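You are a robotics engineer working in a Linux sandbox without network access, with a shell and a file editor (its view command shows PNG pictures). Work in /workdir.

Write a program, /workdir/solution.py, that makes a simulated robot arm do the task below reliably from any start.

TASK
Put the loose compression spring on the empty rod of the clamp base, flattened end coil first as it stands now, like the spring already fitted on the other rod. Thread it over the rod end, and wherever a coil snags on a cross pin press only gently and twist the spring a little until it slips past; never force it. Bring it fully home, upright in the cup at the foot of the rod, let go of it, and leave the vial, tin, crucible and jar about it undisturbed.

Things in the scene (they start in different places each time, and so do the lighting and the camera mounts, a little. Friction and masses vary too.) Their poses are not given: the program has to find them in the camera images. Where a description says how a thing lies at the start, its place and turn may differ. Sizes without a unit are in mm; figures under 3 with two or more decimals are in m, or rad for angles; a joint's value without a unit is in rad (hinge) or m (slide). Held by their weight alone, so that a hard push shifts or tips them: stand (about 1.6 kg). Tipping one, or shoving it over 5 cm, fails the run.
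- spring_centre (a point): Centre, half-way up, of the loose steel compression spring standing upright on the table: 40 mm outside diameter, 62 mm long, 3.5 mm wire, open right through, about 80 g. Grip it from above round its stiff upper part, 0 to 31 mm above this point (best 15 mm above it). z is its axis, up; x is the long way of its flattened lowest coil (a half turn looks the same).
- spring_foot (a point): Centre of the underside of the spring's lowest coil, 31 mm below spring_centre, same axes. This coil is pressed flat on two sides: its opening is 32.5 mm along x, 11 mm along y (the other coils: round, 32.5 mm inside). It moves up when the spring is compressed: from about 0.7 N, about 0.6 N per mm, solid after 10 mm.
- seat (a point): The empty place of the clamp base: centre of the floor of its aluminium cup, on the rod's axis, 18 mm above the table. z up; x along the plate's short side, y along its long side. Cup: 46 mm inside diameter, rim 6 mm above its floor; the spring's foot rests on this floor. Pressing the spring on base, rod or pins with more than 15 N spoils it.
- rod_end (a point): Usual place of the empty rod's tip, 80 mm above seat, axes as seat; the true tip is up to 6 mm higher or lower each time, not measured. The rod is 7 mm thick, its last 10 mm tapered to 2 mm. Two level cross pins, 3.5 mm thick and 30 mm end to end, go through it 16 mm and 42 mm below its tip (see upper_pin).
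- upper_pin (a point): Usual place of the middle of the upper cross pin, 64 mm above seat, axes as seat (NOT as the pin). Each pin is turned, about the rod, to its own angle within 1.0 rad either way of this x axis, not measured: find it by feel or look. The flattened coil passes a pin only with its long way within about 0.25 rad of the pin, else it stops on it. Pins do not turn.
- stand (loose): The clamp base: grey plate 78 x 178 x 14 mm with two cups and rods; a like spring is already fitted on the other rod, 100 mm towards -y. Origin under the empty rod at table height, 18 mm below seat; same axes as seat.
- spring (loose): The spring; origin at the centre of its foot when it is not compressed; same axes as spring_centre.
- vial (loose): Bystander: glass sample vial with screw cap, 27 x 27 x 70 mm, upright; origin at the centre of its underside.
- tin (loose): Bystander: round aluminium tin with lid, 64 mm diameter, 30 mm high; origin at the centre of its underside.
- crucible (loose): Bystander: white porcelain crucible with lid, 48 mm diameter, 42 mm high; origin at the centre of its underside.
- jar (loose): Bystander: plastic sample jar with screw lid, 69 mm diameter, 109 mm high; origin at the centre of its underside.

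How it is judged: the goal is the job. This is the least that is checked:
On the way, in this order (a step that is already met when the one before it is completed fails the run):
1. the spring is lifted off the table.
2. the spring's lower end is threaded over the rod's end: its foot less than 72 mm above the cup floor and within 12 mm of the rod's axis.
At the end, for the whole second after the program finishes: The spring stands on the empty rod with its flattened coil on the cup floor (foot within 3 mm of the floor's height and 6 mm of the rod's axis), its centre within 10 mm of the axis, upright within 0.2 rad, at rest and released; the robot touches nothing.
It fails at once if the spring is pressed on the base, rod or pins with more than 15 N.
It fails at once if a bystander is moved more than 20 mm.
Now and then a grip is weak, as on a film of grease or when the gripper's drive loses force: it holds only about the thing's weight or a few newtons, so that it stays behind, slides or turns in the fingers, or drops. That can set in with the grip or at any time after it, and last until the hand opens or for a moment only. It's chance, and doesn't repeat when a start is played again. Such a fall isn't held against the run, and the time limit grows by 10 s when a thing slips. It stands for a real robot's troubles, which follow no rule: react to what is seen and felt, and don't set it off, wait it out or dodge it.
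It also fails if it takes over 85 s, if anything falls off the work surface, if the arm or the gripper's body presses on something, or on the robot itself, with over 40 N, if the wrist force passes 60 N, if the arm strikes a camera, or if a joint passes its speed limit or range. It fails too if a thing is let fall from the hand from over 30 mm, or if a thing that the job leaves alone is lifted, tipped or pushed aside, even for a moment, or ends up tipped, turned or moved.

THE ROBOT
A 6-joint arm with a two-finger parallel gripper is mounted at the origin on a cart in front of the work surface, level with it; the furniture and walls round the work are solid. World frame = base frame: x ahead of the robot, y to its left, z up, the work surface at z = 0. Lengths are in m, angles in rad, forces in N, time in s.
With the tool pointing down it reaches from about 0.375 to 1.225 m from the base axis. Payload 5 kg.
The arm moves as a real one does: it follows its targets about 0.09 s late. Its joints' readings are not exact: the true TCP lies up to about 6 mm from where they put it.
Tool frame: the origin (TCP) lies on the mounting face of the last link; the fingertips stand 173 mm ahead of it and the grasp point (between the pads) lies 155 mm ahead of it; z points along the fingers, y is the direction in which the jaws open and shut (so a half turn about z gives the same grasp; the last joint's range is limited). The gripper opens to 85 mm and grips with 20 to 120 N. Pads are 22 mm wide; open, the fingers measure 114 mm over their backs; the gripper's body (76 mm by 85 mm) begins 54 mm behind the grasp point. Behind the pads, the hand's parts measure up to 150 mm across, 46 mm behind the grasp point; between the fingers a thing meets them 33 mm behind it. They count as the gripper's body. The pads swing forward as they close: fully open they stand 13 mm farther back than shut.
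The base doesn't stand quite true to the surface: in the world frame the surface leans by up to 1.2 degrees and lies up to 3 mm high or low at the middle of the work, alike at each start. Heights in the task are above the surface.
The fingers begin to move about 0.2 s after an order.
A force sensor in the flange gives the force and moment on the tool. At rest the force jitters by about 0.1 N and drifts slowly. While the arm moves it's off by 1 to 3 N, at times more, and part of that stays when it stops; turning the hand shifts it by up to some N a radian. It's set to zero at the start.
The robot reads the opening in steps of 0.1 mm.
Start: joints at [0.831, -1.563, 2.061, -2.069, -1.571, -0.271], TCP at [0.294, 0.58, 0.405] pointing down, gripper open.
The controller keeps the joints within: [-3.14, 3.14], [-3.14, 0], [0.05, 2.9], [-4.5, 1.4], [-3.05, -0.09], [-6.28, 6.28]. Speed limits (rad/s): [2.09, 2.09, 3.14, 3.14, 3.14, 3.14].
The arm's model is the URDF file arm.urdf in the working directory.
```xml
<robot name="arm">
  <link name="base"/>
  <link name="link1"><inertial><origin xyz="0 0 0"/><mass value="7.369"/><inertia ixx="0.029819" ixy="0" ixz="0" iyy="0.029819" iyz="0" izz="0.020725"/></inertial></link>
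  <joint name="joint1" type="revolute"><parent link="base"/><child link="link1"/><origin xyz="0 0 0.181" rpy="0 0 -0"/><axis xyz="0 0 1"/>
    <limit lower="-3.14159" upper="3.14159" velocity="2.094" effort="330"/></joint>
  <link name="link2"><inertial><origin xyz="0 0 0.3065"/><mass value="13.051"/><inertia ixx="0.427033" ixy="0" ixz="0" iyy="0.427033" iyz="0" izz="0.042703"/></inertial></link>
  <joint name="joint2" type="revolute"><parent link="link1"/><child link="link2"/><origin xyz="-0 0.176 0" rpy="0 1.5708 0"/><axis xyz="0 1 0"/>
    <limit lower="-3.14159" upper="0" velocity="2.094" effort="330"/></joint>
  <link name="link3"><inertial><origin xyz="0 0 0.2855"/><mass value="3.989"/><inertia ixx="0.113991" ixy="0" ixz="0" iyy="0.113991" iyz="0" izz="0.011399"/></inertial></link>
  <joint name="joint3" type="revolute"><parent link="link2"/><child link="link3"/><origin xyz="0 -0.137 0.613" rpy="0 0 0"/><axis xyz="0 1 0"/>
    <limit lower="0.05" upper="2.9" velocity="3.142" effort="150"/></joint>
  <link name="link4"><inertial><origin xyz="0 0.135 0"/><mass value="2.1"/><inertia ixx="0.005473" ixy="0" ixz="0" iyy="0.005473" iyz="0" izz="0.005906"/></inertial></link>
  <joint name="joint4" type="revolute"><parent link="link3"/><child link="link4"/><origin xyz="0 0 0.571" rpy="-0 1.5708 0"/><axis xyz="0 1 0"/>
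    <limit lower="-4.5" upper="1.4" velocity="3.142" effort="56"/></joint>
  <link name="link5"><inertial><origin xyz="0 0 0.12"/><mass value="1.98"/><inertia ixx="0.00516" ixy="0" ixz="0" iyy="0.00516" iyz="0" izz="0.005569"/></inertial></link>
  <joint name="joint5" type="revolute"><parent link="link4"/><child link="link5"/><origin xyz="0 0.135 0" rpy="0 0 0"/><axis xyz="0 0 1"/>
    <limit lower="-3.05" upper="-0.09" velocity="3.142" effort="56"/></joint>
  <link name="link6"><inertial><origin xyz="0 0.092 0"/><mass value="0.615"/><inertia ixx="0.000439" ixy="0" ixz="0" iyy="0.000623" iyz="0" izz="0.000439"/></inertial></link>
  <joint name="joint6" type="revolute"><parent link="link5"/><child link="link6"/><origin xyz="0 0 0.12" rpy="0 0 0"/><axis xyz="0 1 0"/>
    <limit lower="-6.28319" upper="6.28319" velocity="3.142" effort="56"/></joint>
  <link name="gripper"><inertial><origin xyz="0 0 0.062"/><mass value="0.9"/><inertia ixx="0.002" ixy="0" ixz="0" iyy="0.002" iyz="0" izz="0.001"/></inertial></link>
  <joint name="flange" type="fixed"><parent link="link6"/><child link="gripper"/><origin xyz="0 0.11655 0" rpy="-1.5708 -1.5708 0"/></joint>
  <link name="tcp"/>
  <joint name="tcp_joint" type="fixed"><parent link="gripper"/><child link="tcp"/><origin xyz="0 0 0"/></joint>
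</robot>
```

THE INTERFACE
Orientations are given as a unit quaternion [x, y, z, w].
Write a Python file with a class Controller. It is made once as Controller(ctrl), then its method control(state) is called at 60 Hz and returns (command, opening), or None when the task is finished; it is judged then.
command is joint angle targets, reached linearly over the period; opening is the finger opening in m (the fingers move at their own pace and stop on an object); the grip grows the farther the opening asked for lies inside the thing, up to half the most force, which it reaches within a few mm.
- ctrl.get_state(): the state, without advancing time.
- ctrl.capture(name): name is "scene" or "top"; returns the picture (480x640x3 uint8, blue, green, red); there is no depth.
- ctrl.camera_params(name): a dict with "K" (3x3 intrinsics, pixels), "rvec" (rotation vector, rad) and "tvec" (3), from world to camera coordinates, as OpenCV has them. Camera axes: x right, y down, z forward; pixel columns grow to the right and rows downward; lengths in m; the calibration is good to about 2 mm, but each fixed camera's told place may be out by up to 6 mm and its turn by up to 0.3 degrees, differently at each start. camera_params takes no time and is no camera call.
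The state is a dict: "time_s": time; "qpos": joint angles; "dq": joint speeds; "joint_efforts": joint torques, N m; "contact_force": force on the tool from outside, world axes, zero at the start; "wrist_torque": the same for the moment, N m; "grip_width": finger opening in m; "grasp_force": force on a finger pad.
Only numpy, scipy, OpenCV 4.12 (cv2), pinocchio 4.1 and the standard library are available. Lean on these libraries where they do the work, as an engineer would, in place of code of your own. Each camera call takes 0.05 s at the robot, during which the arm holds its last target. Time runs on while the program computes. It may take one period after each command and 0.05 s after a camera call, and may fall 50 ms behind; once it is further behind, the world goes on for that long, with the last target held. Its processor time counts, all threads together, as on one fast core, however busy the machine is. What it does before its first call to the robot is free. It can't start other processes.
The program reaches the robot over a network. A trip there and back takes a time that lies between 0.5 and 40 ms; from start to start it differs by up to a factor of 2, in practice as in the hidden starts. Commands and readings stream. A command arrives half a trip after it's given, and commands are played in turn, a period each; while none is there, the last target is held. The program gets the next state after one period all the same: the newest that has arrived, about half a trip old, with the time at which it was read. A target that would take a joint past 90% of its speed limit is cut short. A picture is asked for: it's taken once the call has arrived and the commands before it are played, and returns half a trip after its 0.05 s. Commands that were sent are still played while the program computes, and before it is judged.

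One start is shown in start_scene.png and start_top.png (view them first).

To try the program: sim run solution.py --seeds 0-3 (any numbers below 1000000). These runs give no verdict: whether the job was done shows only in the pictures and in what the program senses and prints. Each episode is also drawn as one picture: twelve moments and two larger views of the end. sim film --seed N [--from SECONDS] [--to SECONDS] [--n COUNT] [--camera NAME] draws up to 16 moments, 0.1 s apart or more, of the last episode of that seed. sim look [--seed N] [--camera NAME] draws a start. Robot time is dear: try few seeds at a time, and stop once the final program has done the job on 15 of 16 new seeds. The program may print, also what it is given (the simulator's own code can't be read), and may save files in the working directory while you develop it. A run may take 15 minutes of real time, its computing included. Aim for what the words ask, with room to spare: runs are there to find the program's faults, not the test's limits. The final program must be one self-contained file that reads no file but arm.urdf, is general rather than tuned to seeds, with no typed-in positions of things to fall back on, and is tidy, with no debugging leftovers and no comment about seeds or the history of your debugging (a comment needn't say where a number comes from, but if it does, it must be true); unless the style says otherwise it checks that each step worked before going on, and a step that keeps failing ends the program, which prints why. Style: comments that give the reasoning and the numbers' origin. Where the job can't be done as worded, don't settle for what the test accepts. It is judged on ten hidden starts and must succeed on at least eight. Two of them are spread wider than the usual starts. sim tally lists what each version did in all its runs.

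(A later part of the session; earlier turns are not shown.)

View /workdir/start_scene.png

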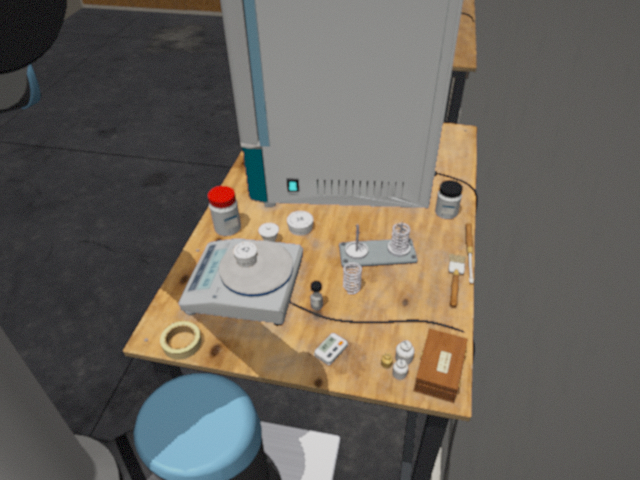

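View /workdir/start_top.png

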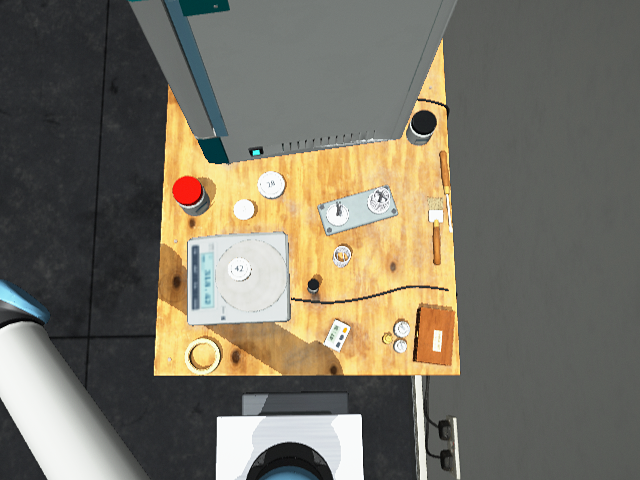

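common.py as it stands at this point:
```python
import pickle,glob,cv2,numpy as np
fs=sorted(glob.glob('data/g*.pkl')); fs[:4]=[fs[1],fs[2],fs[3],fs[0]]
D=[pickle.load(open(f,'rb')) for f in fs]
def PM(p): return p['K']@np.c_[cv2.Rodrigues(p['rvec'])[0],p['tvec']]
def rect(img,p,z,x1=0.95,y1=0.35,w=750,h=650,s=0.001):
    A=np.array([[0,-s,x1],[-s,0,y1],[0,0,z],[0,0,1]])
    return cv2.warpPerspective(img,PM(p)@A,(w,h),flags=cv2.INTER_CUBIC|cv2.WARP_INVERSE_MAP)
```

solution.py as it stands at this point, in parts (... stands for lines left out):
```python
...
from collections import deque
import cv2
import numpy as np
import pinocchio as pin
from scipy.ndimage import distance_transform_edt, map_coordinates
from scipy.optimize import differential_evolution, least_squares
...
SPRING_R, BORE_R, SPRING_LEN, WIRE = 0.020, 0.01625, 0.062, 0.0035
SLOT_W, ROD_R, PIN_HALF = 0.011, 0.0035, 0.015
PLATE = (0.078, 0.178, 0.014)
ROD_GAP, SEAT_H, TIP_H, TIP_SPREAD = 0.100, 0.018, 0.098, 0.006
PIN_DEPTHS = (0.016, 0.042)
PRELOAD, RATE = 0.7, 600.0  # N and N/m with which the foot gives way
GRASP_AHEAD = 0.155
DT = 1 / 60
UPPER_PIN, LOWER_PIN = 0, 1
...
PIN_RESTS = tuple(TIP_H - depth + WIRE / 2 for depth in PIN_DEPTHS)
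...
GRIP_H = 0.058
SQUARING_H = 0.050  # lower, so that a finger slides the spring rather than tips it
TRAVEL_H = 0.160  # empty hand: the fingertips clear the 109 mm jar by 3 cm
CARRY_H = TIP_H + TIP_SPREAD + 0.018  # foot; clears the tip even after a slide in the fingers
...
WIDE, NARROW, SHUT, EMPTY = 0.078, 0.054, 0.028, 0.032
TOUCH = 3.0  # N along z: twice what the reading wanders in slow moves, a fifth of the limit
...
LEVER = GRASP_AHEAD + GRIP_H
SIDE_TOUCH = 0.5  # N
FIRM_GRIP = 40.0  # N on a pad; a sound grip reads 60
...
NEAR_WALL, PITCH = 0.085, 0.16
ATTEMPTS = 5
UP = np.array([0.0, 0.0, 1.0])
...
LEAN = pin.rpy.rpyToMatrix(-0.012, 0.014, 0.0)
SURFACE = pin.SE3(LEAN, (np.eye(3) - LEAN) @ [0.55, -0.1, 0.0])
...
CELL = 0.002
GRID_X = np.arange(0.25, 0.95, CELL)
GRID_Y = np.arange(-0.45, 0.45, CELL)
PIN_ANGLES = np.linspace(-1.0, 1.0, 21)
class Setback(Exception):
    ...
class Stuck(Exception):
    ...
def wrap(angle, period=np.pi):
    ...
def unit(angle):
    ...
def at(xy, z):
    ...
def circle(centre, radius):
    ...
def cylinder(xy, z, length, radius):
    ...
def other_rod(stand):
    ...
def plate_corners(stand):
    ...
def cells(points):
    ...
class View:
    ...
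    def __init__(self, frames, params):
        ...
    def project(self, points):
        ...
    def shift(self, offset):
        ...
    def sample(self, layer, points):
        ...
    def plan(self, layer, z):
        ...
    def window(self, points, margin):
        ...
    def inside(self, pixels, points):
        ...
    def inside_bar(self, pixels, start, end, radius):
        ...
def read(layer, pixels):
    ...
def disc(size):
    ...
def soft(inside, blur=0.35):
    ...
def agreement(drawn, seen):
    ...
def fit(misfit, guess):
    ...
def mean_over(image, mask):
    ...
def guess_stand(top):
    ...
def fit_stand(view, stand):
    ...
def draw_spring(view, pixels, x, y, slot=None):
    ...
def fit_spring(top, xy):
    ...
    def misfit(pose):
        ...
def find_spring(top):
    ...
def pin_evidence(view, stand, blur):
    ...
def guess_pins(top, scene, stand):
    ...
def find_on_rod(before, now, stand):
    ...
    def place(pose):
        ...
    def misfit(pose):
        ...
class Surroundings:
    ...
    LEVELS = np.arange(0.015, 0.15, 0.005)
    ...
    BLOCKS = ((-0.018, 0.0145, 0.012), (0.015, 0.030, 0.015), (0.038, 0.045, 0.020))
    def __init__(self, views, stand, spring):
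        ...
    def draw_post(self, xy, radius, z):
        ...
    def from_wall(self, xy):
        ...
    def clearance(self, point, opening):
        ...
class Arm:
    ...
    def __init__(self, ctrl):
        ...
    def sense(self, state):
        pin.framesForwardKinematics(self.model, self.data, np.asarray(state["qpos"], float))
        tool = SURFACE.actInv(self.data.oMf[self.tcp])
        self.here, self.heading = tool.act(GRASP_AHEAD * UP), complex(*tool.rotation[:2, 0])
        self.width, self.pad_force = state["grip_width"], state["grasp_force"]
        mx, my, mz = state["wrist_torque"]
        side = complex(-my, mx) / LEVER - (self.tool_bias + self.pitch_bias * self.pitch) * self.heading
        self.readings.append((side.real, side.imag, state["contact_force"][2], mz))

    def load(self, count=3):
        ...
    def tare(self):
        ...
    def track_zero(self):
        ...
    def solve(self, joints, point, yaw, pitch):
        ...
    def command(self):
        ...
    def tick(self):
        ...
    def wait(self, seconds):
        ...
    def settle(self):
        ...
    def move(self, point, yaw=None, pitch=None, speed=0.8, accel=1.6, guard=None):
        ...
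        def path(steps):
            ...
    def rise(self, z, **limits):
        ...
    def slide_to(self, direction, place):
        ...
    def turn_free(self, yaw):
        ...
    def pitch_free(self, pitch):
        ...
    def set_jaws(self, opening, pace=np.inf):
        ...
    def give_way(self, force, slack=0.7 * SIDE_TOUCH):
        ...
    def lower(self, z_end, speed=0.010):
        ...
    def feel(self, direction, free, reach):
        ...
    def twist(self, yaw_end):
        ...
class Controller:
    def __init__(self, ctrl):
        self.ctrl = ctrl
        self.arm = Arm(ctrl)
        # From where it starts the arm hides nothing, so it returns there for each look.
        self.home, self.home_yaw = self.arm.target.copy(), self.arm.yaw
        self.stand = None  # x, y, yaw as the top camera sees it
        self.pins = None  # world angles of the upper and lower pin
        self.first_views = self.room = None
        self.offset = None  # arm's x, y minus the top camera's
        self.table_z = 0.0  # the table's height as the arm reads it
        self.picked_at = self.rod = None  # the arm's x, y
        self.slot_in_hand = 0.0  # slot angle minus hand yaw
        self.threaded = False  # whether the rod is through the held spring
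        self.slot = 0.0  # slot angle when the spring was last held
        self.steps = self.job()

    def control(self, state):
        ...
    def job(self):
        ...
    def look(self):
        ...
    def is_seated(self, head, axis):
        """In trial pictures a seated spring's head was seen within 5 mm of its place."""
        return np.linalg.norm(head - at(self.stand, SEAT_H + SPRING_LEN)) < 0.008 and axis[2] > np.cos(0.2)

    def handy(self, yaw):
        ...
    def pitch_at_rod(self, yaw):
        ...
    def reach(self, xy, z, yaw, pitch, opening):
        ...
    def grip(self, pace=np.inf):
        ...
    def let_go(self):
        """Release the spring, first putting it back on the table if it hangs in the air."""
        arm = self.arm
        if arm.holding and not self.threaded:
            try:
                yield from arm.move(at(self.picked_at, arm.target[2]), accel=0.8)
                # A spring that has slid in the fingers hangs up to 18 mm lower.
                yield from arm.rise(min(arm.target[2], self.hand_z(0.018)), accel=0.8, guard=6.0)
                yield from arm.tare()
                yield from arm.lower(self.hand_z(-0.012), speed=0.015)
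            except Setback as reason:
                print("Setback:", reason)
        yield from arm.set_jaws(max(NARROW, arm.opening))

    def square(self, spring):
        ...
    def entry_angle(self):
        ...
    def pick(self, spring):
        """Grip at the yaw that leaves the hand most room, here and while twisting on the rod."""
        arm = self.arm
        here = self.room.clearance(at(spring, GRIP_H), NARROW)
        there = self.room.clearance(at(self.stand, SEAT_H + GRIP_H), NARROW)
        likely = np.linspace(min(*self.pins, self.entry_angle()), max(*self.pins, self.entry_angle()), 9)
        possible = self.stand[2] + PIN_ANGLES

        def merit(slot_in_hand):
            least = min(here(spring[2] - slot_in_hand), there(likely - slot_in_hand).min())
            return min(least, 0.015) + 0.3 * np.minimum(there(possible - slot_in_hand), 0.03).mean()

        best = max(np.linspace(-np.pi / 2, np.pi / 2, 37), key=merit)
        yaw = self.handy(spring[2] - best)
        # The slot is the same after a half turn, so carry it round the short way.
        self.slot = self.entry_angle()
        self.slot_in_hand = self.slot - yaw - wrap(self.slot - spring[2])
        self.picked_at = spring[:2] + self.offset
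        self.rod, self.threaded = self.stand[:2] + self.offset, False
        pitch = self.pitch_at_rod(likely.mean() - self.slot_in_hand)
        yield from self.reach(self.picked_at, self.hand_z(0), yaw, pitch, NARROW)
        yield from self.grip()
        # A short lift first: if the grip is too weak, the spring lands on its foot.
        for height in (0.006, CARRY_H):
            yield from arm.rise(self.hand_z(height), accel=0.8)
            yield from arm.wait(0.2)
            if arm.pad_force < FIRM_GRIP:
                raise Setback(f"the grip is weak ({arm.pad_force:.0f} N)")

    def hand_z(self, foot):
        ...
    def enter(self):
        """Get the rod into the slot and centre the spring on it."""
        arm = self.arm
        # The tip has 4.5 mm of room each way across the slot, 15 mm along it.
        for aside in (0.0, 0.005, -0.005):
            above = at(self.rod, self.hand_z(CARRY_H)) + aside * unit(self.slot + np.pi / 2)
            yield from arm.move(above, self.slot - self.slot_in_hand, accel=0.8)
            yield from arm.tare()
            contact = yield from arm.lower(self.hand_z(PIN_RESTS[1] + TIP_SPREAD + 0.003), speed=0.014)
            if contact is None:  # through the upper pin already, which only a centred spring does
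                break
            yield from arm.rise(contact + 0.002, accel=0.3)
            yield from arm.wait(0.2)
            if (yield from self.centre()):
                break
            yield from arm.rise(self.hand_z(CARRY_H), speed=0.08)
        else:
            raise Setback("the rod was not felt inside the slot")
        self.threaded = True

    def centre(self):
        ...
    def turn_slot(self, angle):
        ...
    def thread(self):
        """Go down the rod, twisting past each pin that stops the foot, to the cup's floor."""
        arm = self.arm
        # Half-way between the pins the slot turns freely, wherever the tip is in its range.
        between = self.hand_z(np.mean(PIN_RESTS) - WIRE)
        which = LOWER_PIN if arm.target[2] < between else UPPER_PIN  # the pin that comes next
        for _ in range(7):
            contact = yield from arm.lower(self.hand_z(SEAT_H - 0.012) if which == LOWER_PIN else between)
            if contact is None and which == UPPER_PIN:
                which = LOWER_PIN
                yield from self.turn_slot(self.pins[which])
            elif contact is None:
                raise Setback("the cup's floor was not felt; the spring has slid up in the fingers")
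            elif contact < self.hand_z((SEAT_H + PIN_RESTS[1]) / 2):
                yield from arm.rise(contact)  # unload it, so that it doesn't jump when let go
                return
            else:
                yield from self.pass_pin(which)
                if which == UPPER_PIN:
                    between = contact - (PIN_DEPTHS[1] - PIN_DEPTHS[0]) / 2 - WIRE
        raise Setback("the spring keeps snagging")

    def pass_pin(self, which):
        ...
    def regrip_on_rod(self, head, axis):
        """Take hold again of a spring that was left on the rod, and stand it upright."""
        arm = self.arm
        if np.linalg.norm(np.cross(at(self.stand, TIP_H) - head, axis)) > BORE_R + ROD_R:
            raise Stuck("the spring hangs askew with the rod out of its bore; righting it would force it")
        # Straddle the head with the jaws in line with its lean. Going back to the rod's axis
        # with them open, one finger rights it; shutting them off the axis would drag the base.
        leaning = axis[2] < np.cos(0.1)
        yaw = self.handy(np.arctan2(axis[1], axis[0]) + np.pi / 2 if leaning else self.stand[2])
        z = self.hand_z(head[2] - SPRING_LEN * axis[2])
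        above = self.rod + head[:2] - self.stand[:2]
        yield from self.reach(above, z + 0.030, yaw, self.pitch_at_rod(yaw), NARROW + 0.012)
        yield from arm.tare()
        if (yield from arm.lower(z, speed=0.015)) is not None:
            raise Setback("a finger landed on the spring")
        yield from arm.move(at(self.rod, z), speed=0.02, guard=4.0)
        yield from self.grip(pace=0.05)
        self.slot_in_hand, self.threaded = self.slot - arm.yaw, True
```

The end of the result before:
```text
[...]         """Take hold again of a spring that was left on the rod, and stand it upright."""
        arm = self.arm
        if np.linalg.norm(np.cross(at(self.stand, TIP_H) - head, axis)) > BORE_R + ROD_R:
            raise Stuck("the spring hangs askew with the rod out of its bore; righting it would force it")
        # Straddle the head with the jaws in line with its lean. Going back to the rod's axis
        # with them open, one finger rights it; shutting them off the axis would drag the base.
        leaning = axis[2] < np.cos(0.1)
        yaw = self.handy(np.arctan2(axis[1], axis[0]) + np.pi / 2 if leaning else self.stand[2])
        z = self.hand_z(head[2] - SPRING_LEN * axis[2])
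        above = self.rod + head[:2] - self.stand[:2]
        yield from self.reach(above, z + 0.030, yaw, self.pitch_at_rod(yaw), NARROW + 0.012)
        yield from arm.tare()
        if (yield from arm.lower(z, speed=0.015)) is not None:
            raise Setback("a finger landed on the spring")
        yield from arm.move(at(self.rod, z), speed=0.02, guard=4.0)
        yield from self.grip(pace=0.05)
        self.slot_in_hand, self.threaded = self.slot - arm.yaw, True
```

```bash
cd /workdir; python3 - <<'E'
s=open('solution.py').read()
def rep(a,b):
    global s
    assert s.count(a)==1,a
    s=s.replace(a,b)
rep('''        self.threaded = False  # whether the rod is through the held spring
''','''        self.captive = False  # whether the foot is below the upper pin, so it can't be lifted off
''')
rep('''        """Release the spring, first putting it back on the table if it hangs in the air."""''','''        """Release the spring, first putting it back on the table unless the rod will hold it."""''')
rep('''        if arm.holding and not self.threaded:
            try:
''','''        if arm.holding and not self.captive:
            try:
                if np.linalg.norm(arm.target[:2] - self.picked_at) > SPRING_R:
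                    yield from arm.rise(self.hand_z(CARRY_H), speed=0.05, guard=6.0)
''')
rep("self.rod, self.threaded = self.stand","self.rod, self.captive = self.stand")
rep('''which only a centred spring does
                break
''','''which only a centred spring does
                return
''')
rep('''            if (yield from self.centre()):
                break
''','''            if (yield from self.centre()):
                return
''')
rep('''        else:
            raise Setback("the rod was not felt inside the slot")
        self.threaded = True
''','''        raise Setback("the rod was not felt inside the slot")
''')
rep('''        for _ in range(7):
''','''        for _ in range(7):
            self.captive = which == LOWER_PIN
''')
rep("self.slot_in_hand, self.threaded = self.slot - arm.yaw, True","self.slot_in_hand = self.slot - arm.yaw")
rep("< 0.008 and axis[2] > np.cos(0.2)","< 0.010 and axis[2] > np.cos(0.25)")
rep('''                yield from arm.rise(contact)  # unload''','''                print(f"Cup floor felt {1000 * (contact - self.hand_z(SEAT_H)):+.1f} mm from its expected "
                      f"height, gripping with {arm.pad_force:.0f} N.")
                yield from arm.rise(contact)  # unload''')
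rep('''        side = complex(-my, mx) / LEVER - (self.tool_bias + self.pitch_bias * self.pitch) * self.heading
''','''        bias = (self.tool_bias + self.pitch_bias * self.pitch) * self.heading
        side = complex(-my, mx) / LEVER - bias
''')
open('solution.py','w').write(s)
E
awk 'length>112{print FNR": "$0}' solution.py; python3 -m pyflakes solution.py 2>&1 | head -3; grep -n threaded solution.py
```

```text
407:                 room[i] = min(room[i], map_coordinates(free, cells(outline).T[::-1], order=1, mode="nearest").min())
```

```bash
cd /workdir; python3 - <<'E'
s=open('solution.py').read()
s=s.replace('''                room[i] = min(room[i], map_coordinates(free, cells(outline).T[::-1], order=1, mode="nearest").min())
''','''                gaps = map_coordinates(free, cells(outline).T[::-1], order=1, mode="nearest")
                room[i] = min(room[i], gaps.min())
''')
open('solution.py','w').write(s)
E
time sim run solution.py --seeds 100-107
```

```text
seed 100: ran (50.19 s, 1.48 s of it while the program computed)
  peaks (forces smoothed over 0.04 s; joint_speed as a share of its limit): {'wrist_N': 3.21, 'joint_speed': 0.74}
  printed:
    Cup floor felt +0.7 mm from its expected height, gripping with 60 N.
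    Done: the spring stands in the cup.
seed 101: ran (48.08 s, 1.72 s of it while the program computed)
  peaks (forces smoothed over 0.04 s; joint_speed as a share of its limit): {'wrist_N': 3.1, 'joint_speed': 0.72}
  printed:
    Cup floor felt +1.0 mm from its expected height, gripping with 60 N.
    Done: the spring stands in the cup.
seed 102: ran (51.93 s, 1.72 s of it while the program computed)
  peaks (forces smoothed over 0.04 s; joint_speed as a share of its limit): {'wrist_N': 3.49, 'joint_speed': 0.73}
  printed:
    Cup floor felt +0.4 mm from its expected height, gripping with 60 N.
    Done: the spring stands in the cup.
seed 103: ran (54.1 s, 1.63 s of it while the program computed)
  peaks (forces smoothed over 0.04 s; joint_speed as a share of its limit): {'wrist_N': 3.27, 'joint_speed': 0.72}
  printed:
    Cup floor felt +0.4 mm from its expected height, gripping with 60 N.
    Done: the spring stands in the cup.
seed 104: ran (50.05 s, 1.66 s of it while the program computed)
  peaks (forces smoothed over 0.04 s; joint_speed as a share of its limit): {'wrist_N': 2.81, 'joint_speed': 0.72}
  printed:
    Cup floor felt -0.2 mm from its expected height, gripping with 60 N.
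    Done: the spring stands in the cup.
seed 105: ran (51.23 s, 1.79 s of it while the program computed)
  peaks (forces smoothed over 0.04 s; joint_speed as a share of its limit): {'wrist_N': 3.31, 'joint_speed': 0.74}
  printed:
    Cup floor felt +0.1 mm from its expected height, gripping with 61 N.
    Done: the spring stands in the cup.
seed 106: ran (49.13 s, 1.31 s of it while the program computed)
  peaks (forces smoothed over 0.04 s; joint_speed as a share of its limit): {'wrist_N': 3.21, 'joint_speed': 0.72}
  printed:
    Cup floor felt +0.9 mm from its expected height, gripping with 60 N.
    Giving up: the spring hangs askew with the rod out of its bore; righting it would force it
seed 107: ran (52.03 s, 1.95 s of it while the program computed)
  peaks (forces smoothed over 0.04 s; joint_speed as a share of its limit): {'wrist_N': 3.12, 'joint_speed': 0.73}
  printed:
    Cup floor felt -0.2 mm from its expected height, gripping with 60 N.
    Done: the spring stands in the cup.
seed 100 drawn, picture: /workdir/pics/film_50_100.png
seed 101 drawn, picture: /workdir/pics/film_50_101.png
seed 102 drawn, picture: /workdir/pics/film_50_102.png
seed 103 drawn, picture: /workdir/pics/film_50_103.png
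seed 104 drawn, picture: /workdir/pics/film_50_104.png
seed 105 drawn, picture: /workdir/pics/film_50_105.png
seed 106 drawn, picture: /workdir/pics/film_50_106.png
seed 107 drawn, picture: /workdir/pics/film_50_107.png
8 run

real	10m23.564s
user	0m0.102s
sys	0m0.037s
```

View /workdir/pics/film_50_106.png

```bash
cd /workdir; python3 -c "
import cv2,numpy as np
T=[cv2.imread('pics/film_50_%d.png'%s) for s in range(100,108)]
T=[np.vstack([cv2.resize(t[820:930,270:420],None,fx=3,fy=3,interpolation=cv2.INTER_CUBIC),cv2.resize(t[850:960,890:1040],None,fx=3,fy=3,interpolation=cv2.INTER_CUBIC)]) for t in T]
cv2.imwrite('z.png',np.vstack([np.hstack(T[:4]),np.hstack(T[4:])]))"
```

View /workdir/z.png

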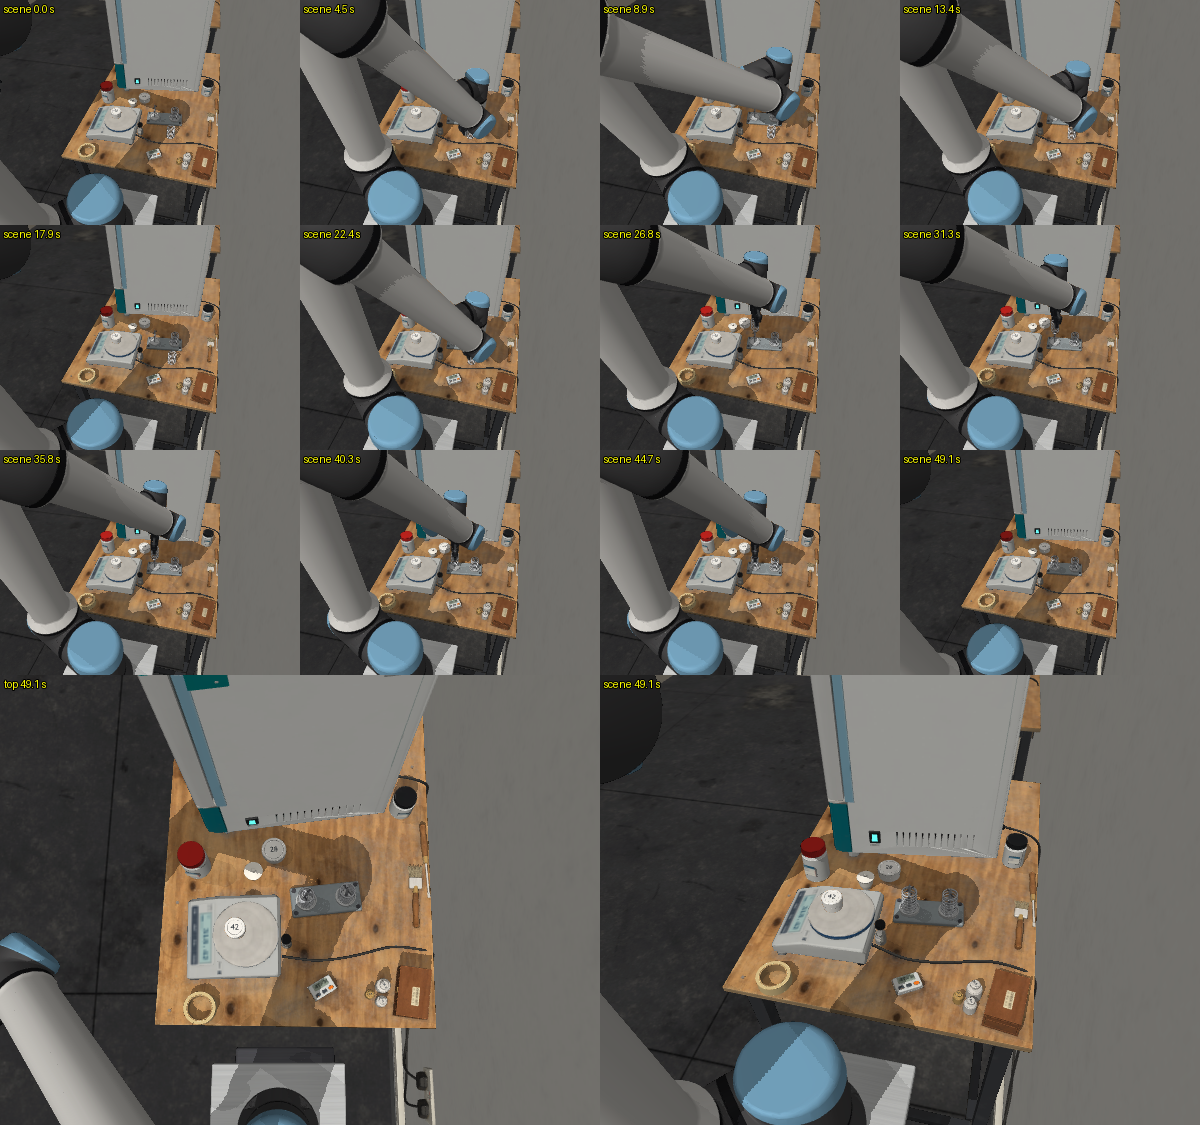

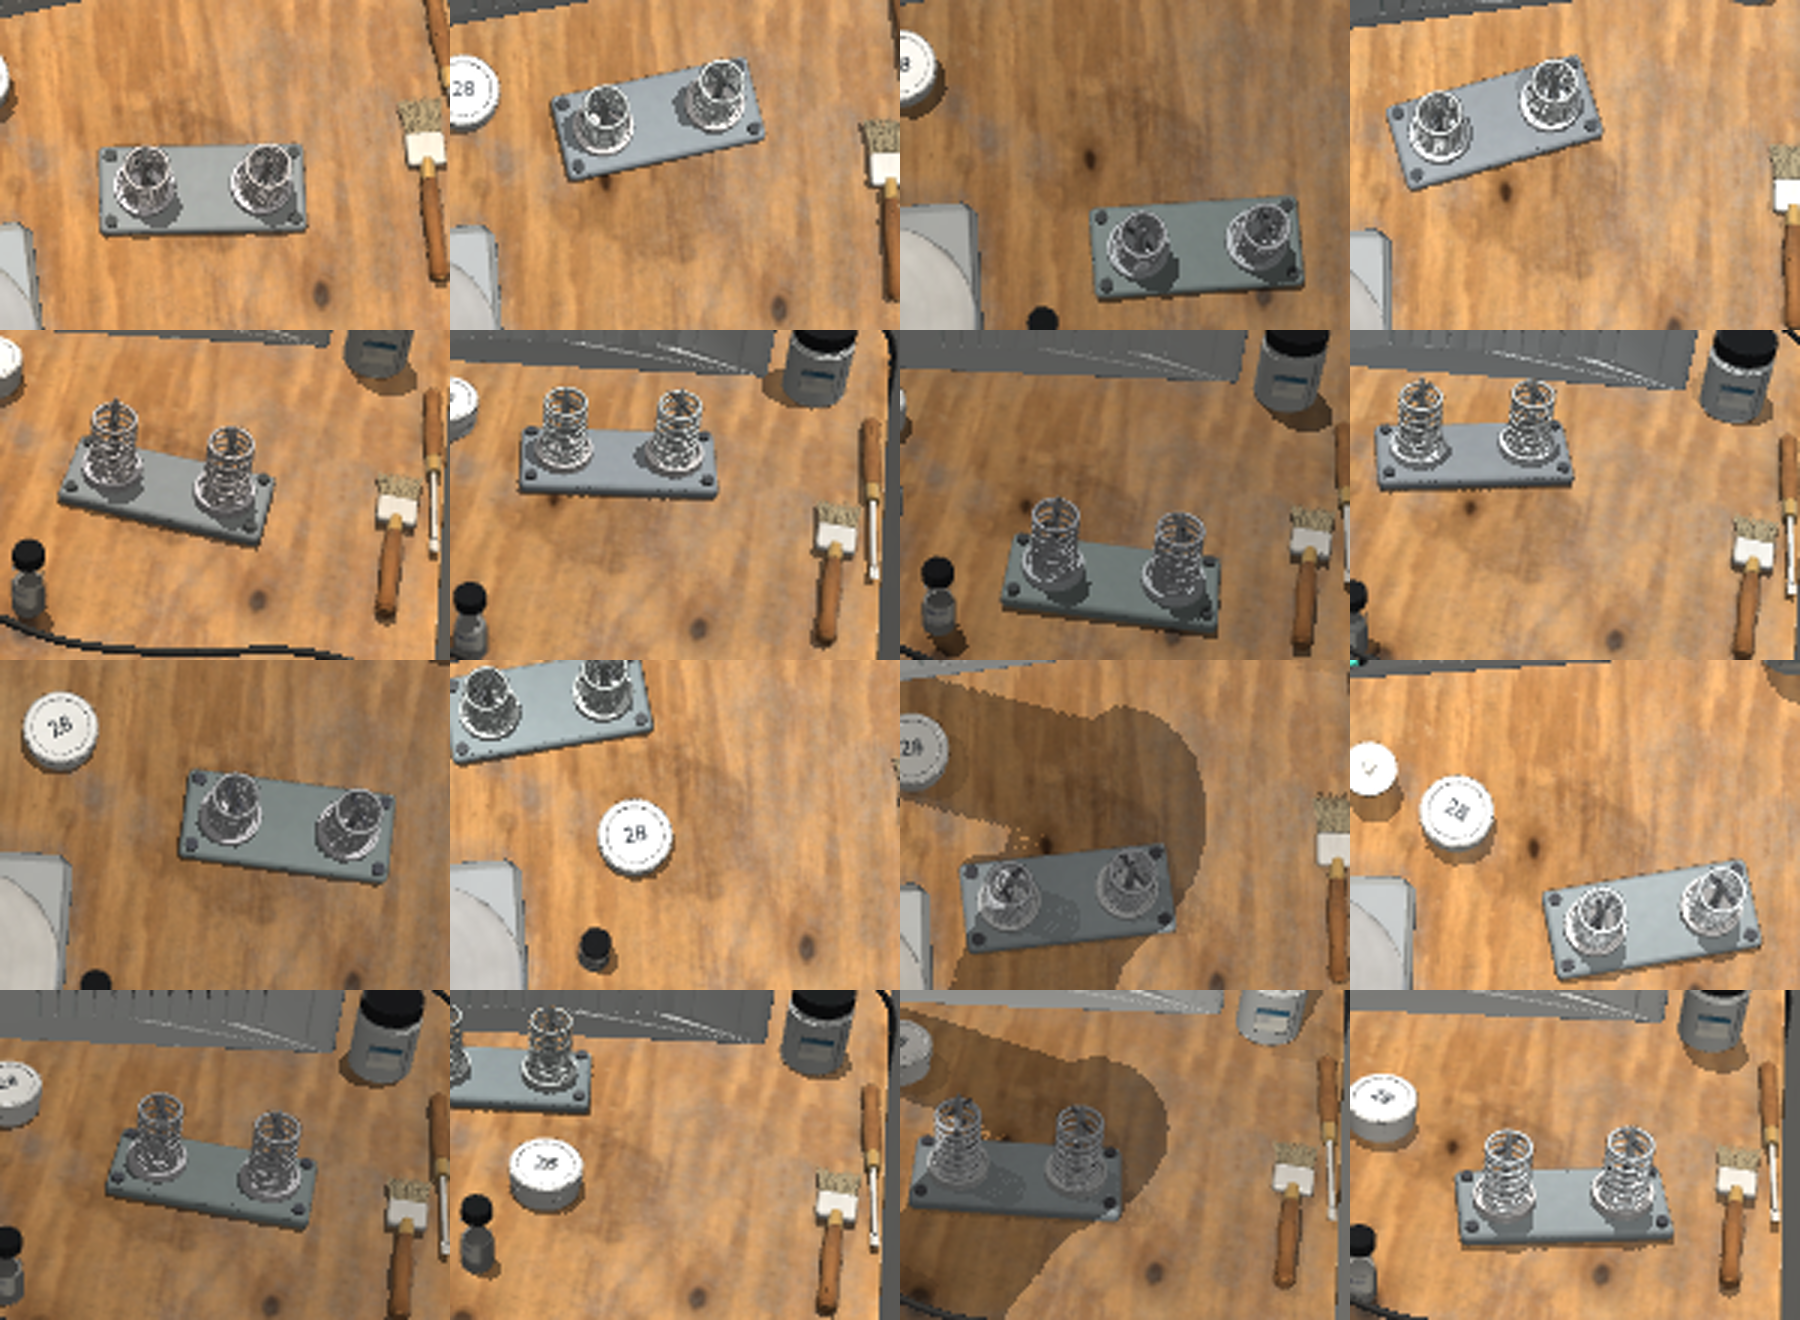

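```bash
cd /workdir; cat solution.py wrap.py > dbg.py; sim run dbg.py --seeds 106 | tee out.txt; F=$(grep -o 'data/r[0-9]*.pkl' out.txt); cp $F data/s106.pkl
cat > t7.py <<'E'
import pickle,glob; from solution import *; from common import D
log,P=pickle.load(open('data/s106.pkl','rb'))
t0=View([P[0][2]],P[0][3]); s,_=fit_stand(t0,guess_stand(t0)); a=View([x[2] for x in P[1:4]],P[1][3]); p=P[-4:]
t1=View([p[0][2]],p[0][3]); b=View([x[2] for x in p[-3:]],p[1][3]); R=[]
for o,n in((t0,t1),(a,b)):
    c=n.project(at(s,.07)).astype(int)-45
    sh=np.clip((cv2.morphologyEx(n.light,cv2.MORPH_TOPHAT,disc(5))-cv2.morphologyEx(o.light,cv2.MORPH_TOPHAT,disc(5)))/40,0,1) if o is t0 else (o.grey>.7)*abs(n.light-o.light)/20
    R.append(np.hstack([cv2.resize(np.clip(x,0,255)[c[1]:c[1]+90,c[0]:c[0]+90],None,fx=5,fy=5) for x in(o.light,n.light,abs(n.grey-o.grey)/.4*255,sh*255)]))
cv2.imwrite('z.png',np.vstack(R).astype('uint8'))
for t in [t0]+[View(d['top'][:1],d['top_p']) for d in D]:
    s=guess_stand(t); rough=np.abs(cv2.Laplacian(np.log(t.light+10),cv2.CV_32F))
    print([(round(float(np.median(t.sample(rough,np.concatenate([circle(at(p,.035),r) for r in(.010,.014,.018)])))),3),round(float(t.sample(t.light,circle(at(p,SEAT_H),.014)).mean()))) for p in(s,other_rod(s))])
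E
python3 t7.py
```

View /workdir/z.png

```text
seed 106: ran (61.6 s, 2.45 s of it while the program computed)
  peaks (forces smoothed over 0.04 s; joint_speed as a share of its limit): {'wrist_N': 3.47, 'joint_speed': 0.72}
  printed:
    0.0-0.0 look (array([ 0.44913584, -0.16824415,  2.10363651]), None) stand [ 0.5443 -0.0721  0.1068] pins [-0.7 -0.4] off None
    12.8-14.5 lower 0.0791 foot 21.1
    0.0-14.5 square None table 0.6
    14.5-17.6 look (array([ 0.4450358 , -0.17443719,  2.07770856]), None) stand [ 0.5443 -0.0721  0.1067] pins [-0.7 -0.4] off [4.1 6.2]
    17.6-23.9 pick None pitch 0.00 rel 1.05 w 36.6
    25.3-28.3 lower 0.1474 foot 88.8
    30.0-31.2 feel 0.0428 span 4.3
    28.9-34.0 centre True shift [-1.1  1.5]
    34.0-34.9 lower 0.1477 foot 89.1
    34.9-35.6 twist True slot -0.47
    35.9-37.2 lower None 
    37.5-43.8 lower 0.0774 foot 18.7
    Cup floor felt +0.7 mm from its expected height, gripping with 60 N.
    34.0-43.9 thread None drift [-0.1  0. ]
    44.4-46.9 look (None, (array([ 0.55585066, -0.06805298,  0.0741575 ]), array([0.32226727, 0.11216783, 0.93997988]))) stand [ 0.5443 -0.0721  0.1066] pins [-0.72 -0.4 ] off [4.1 6.2]
    50.7-52.7 lower None 
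    46.9-54.8 regrip_on_rod None 
    54.8-55.8 lower 0.0737 foot 15.1
    Cup floor felt -2.9 mm from its expected height, gripping with 60 N.
    54.8-55.9 thread None drift [-0.2  0.1]
    56.3-58.8 look (None, (array([ 0.56632209, -0.064067  ,  0.07024922]), array([0.55008668, 0.19999471, 0.81080624]))) stand [ 0.5443 -0.0721  0.1067] pins [-0.72 -0.4 ] off [4.1 6.2]
    Giving up: the spring hangs askew with the rod out of its bore; righting it would force it
    data/r20736281.pkl
seed 106 drawn, picture: /workdir/pics/film_51_106.png
1 run
[(0.124, 171), (0.305, 110)]
[(0.313, 215), (0.489, 163)]
[(0.371, 193), (0.514, 129)]
[(0.303, 213), (0.566, 159)]
[(0.096, 231), (0.685, 145)]
[(0.066, 234), (0.633, 143)]
[(0.259, 224), (0.568, 152)]
[(0.068, 225), (0.449, 148)]
[(0.369, 213), (0.594, 113)]
[(0.034, 237), (0.6, 180)]
[(0.322, 212), (0.638, 142)]
[(0.279, 217), (0.383, 141)]
[(0.395, 206), (0.441, 166)]
```

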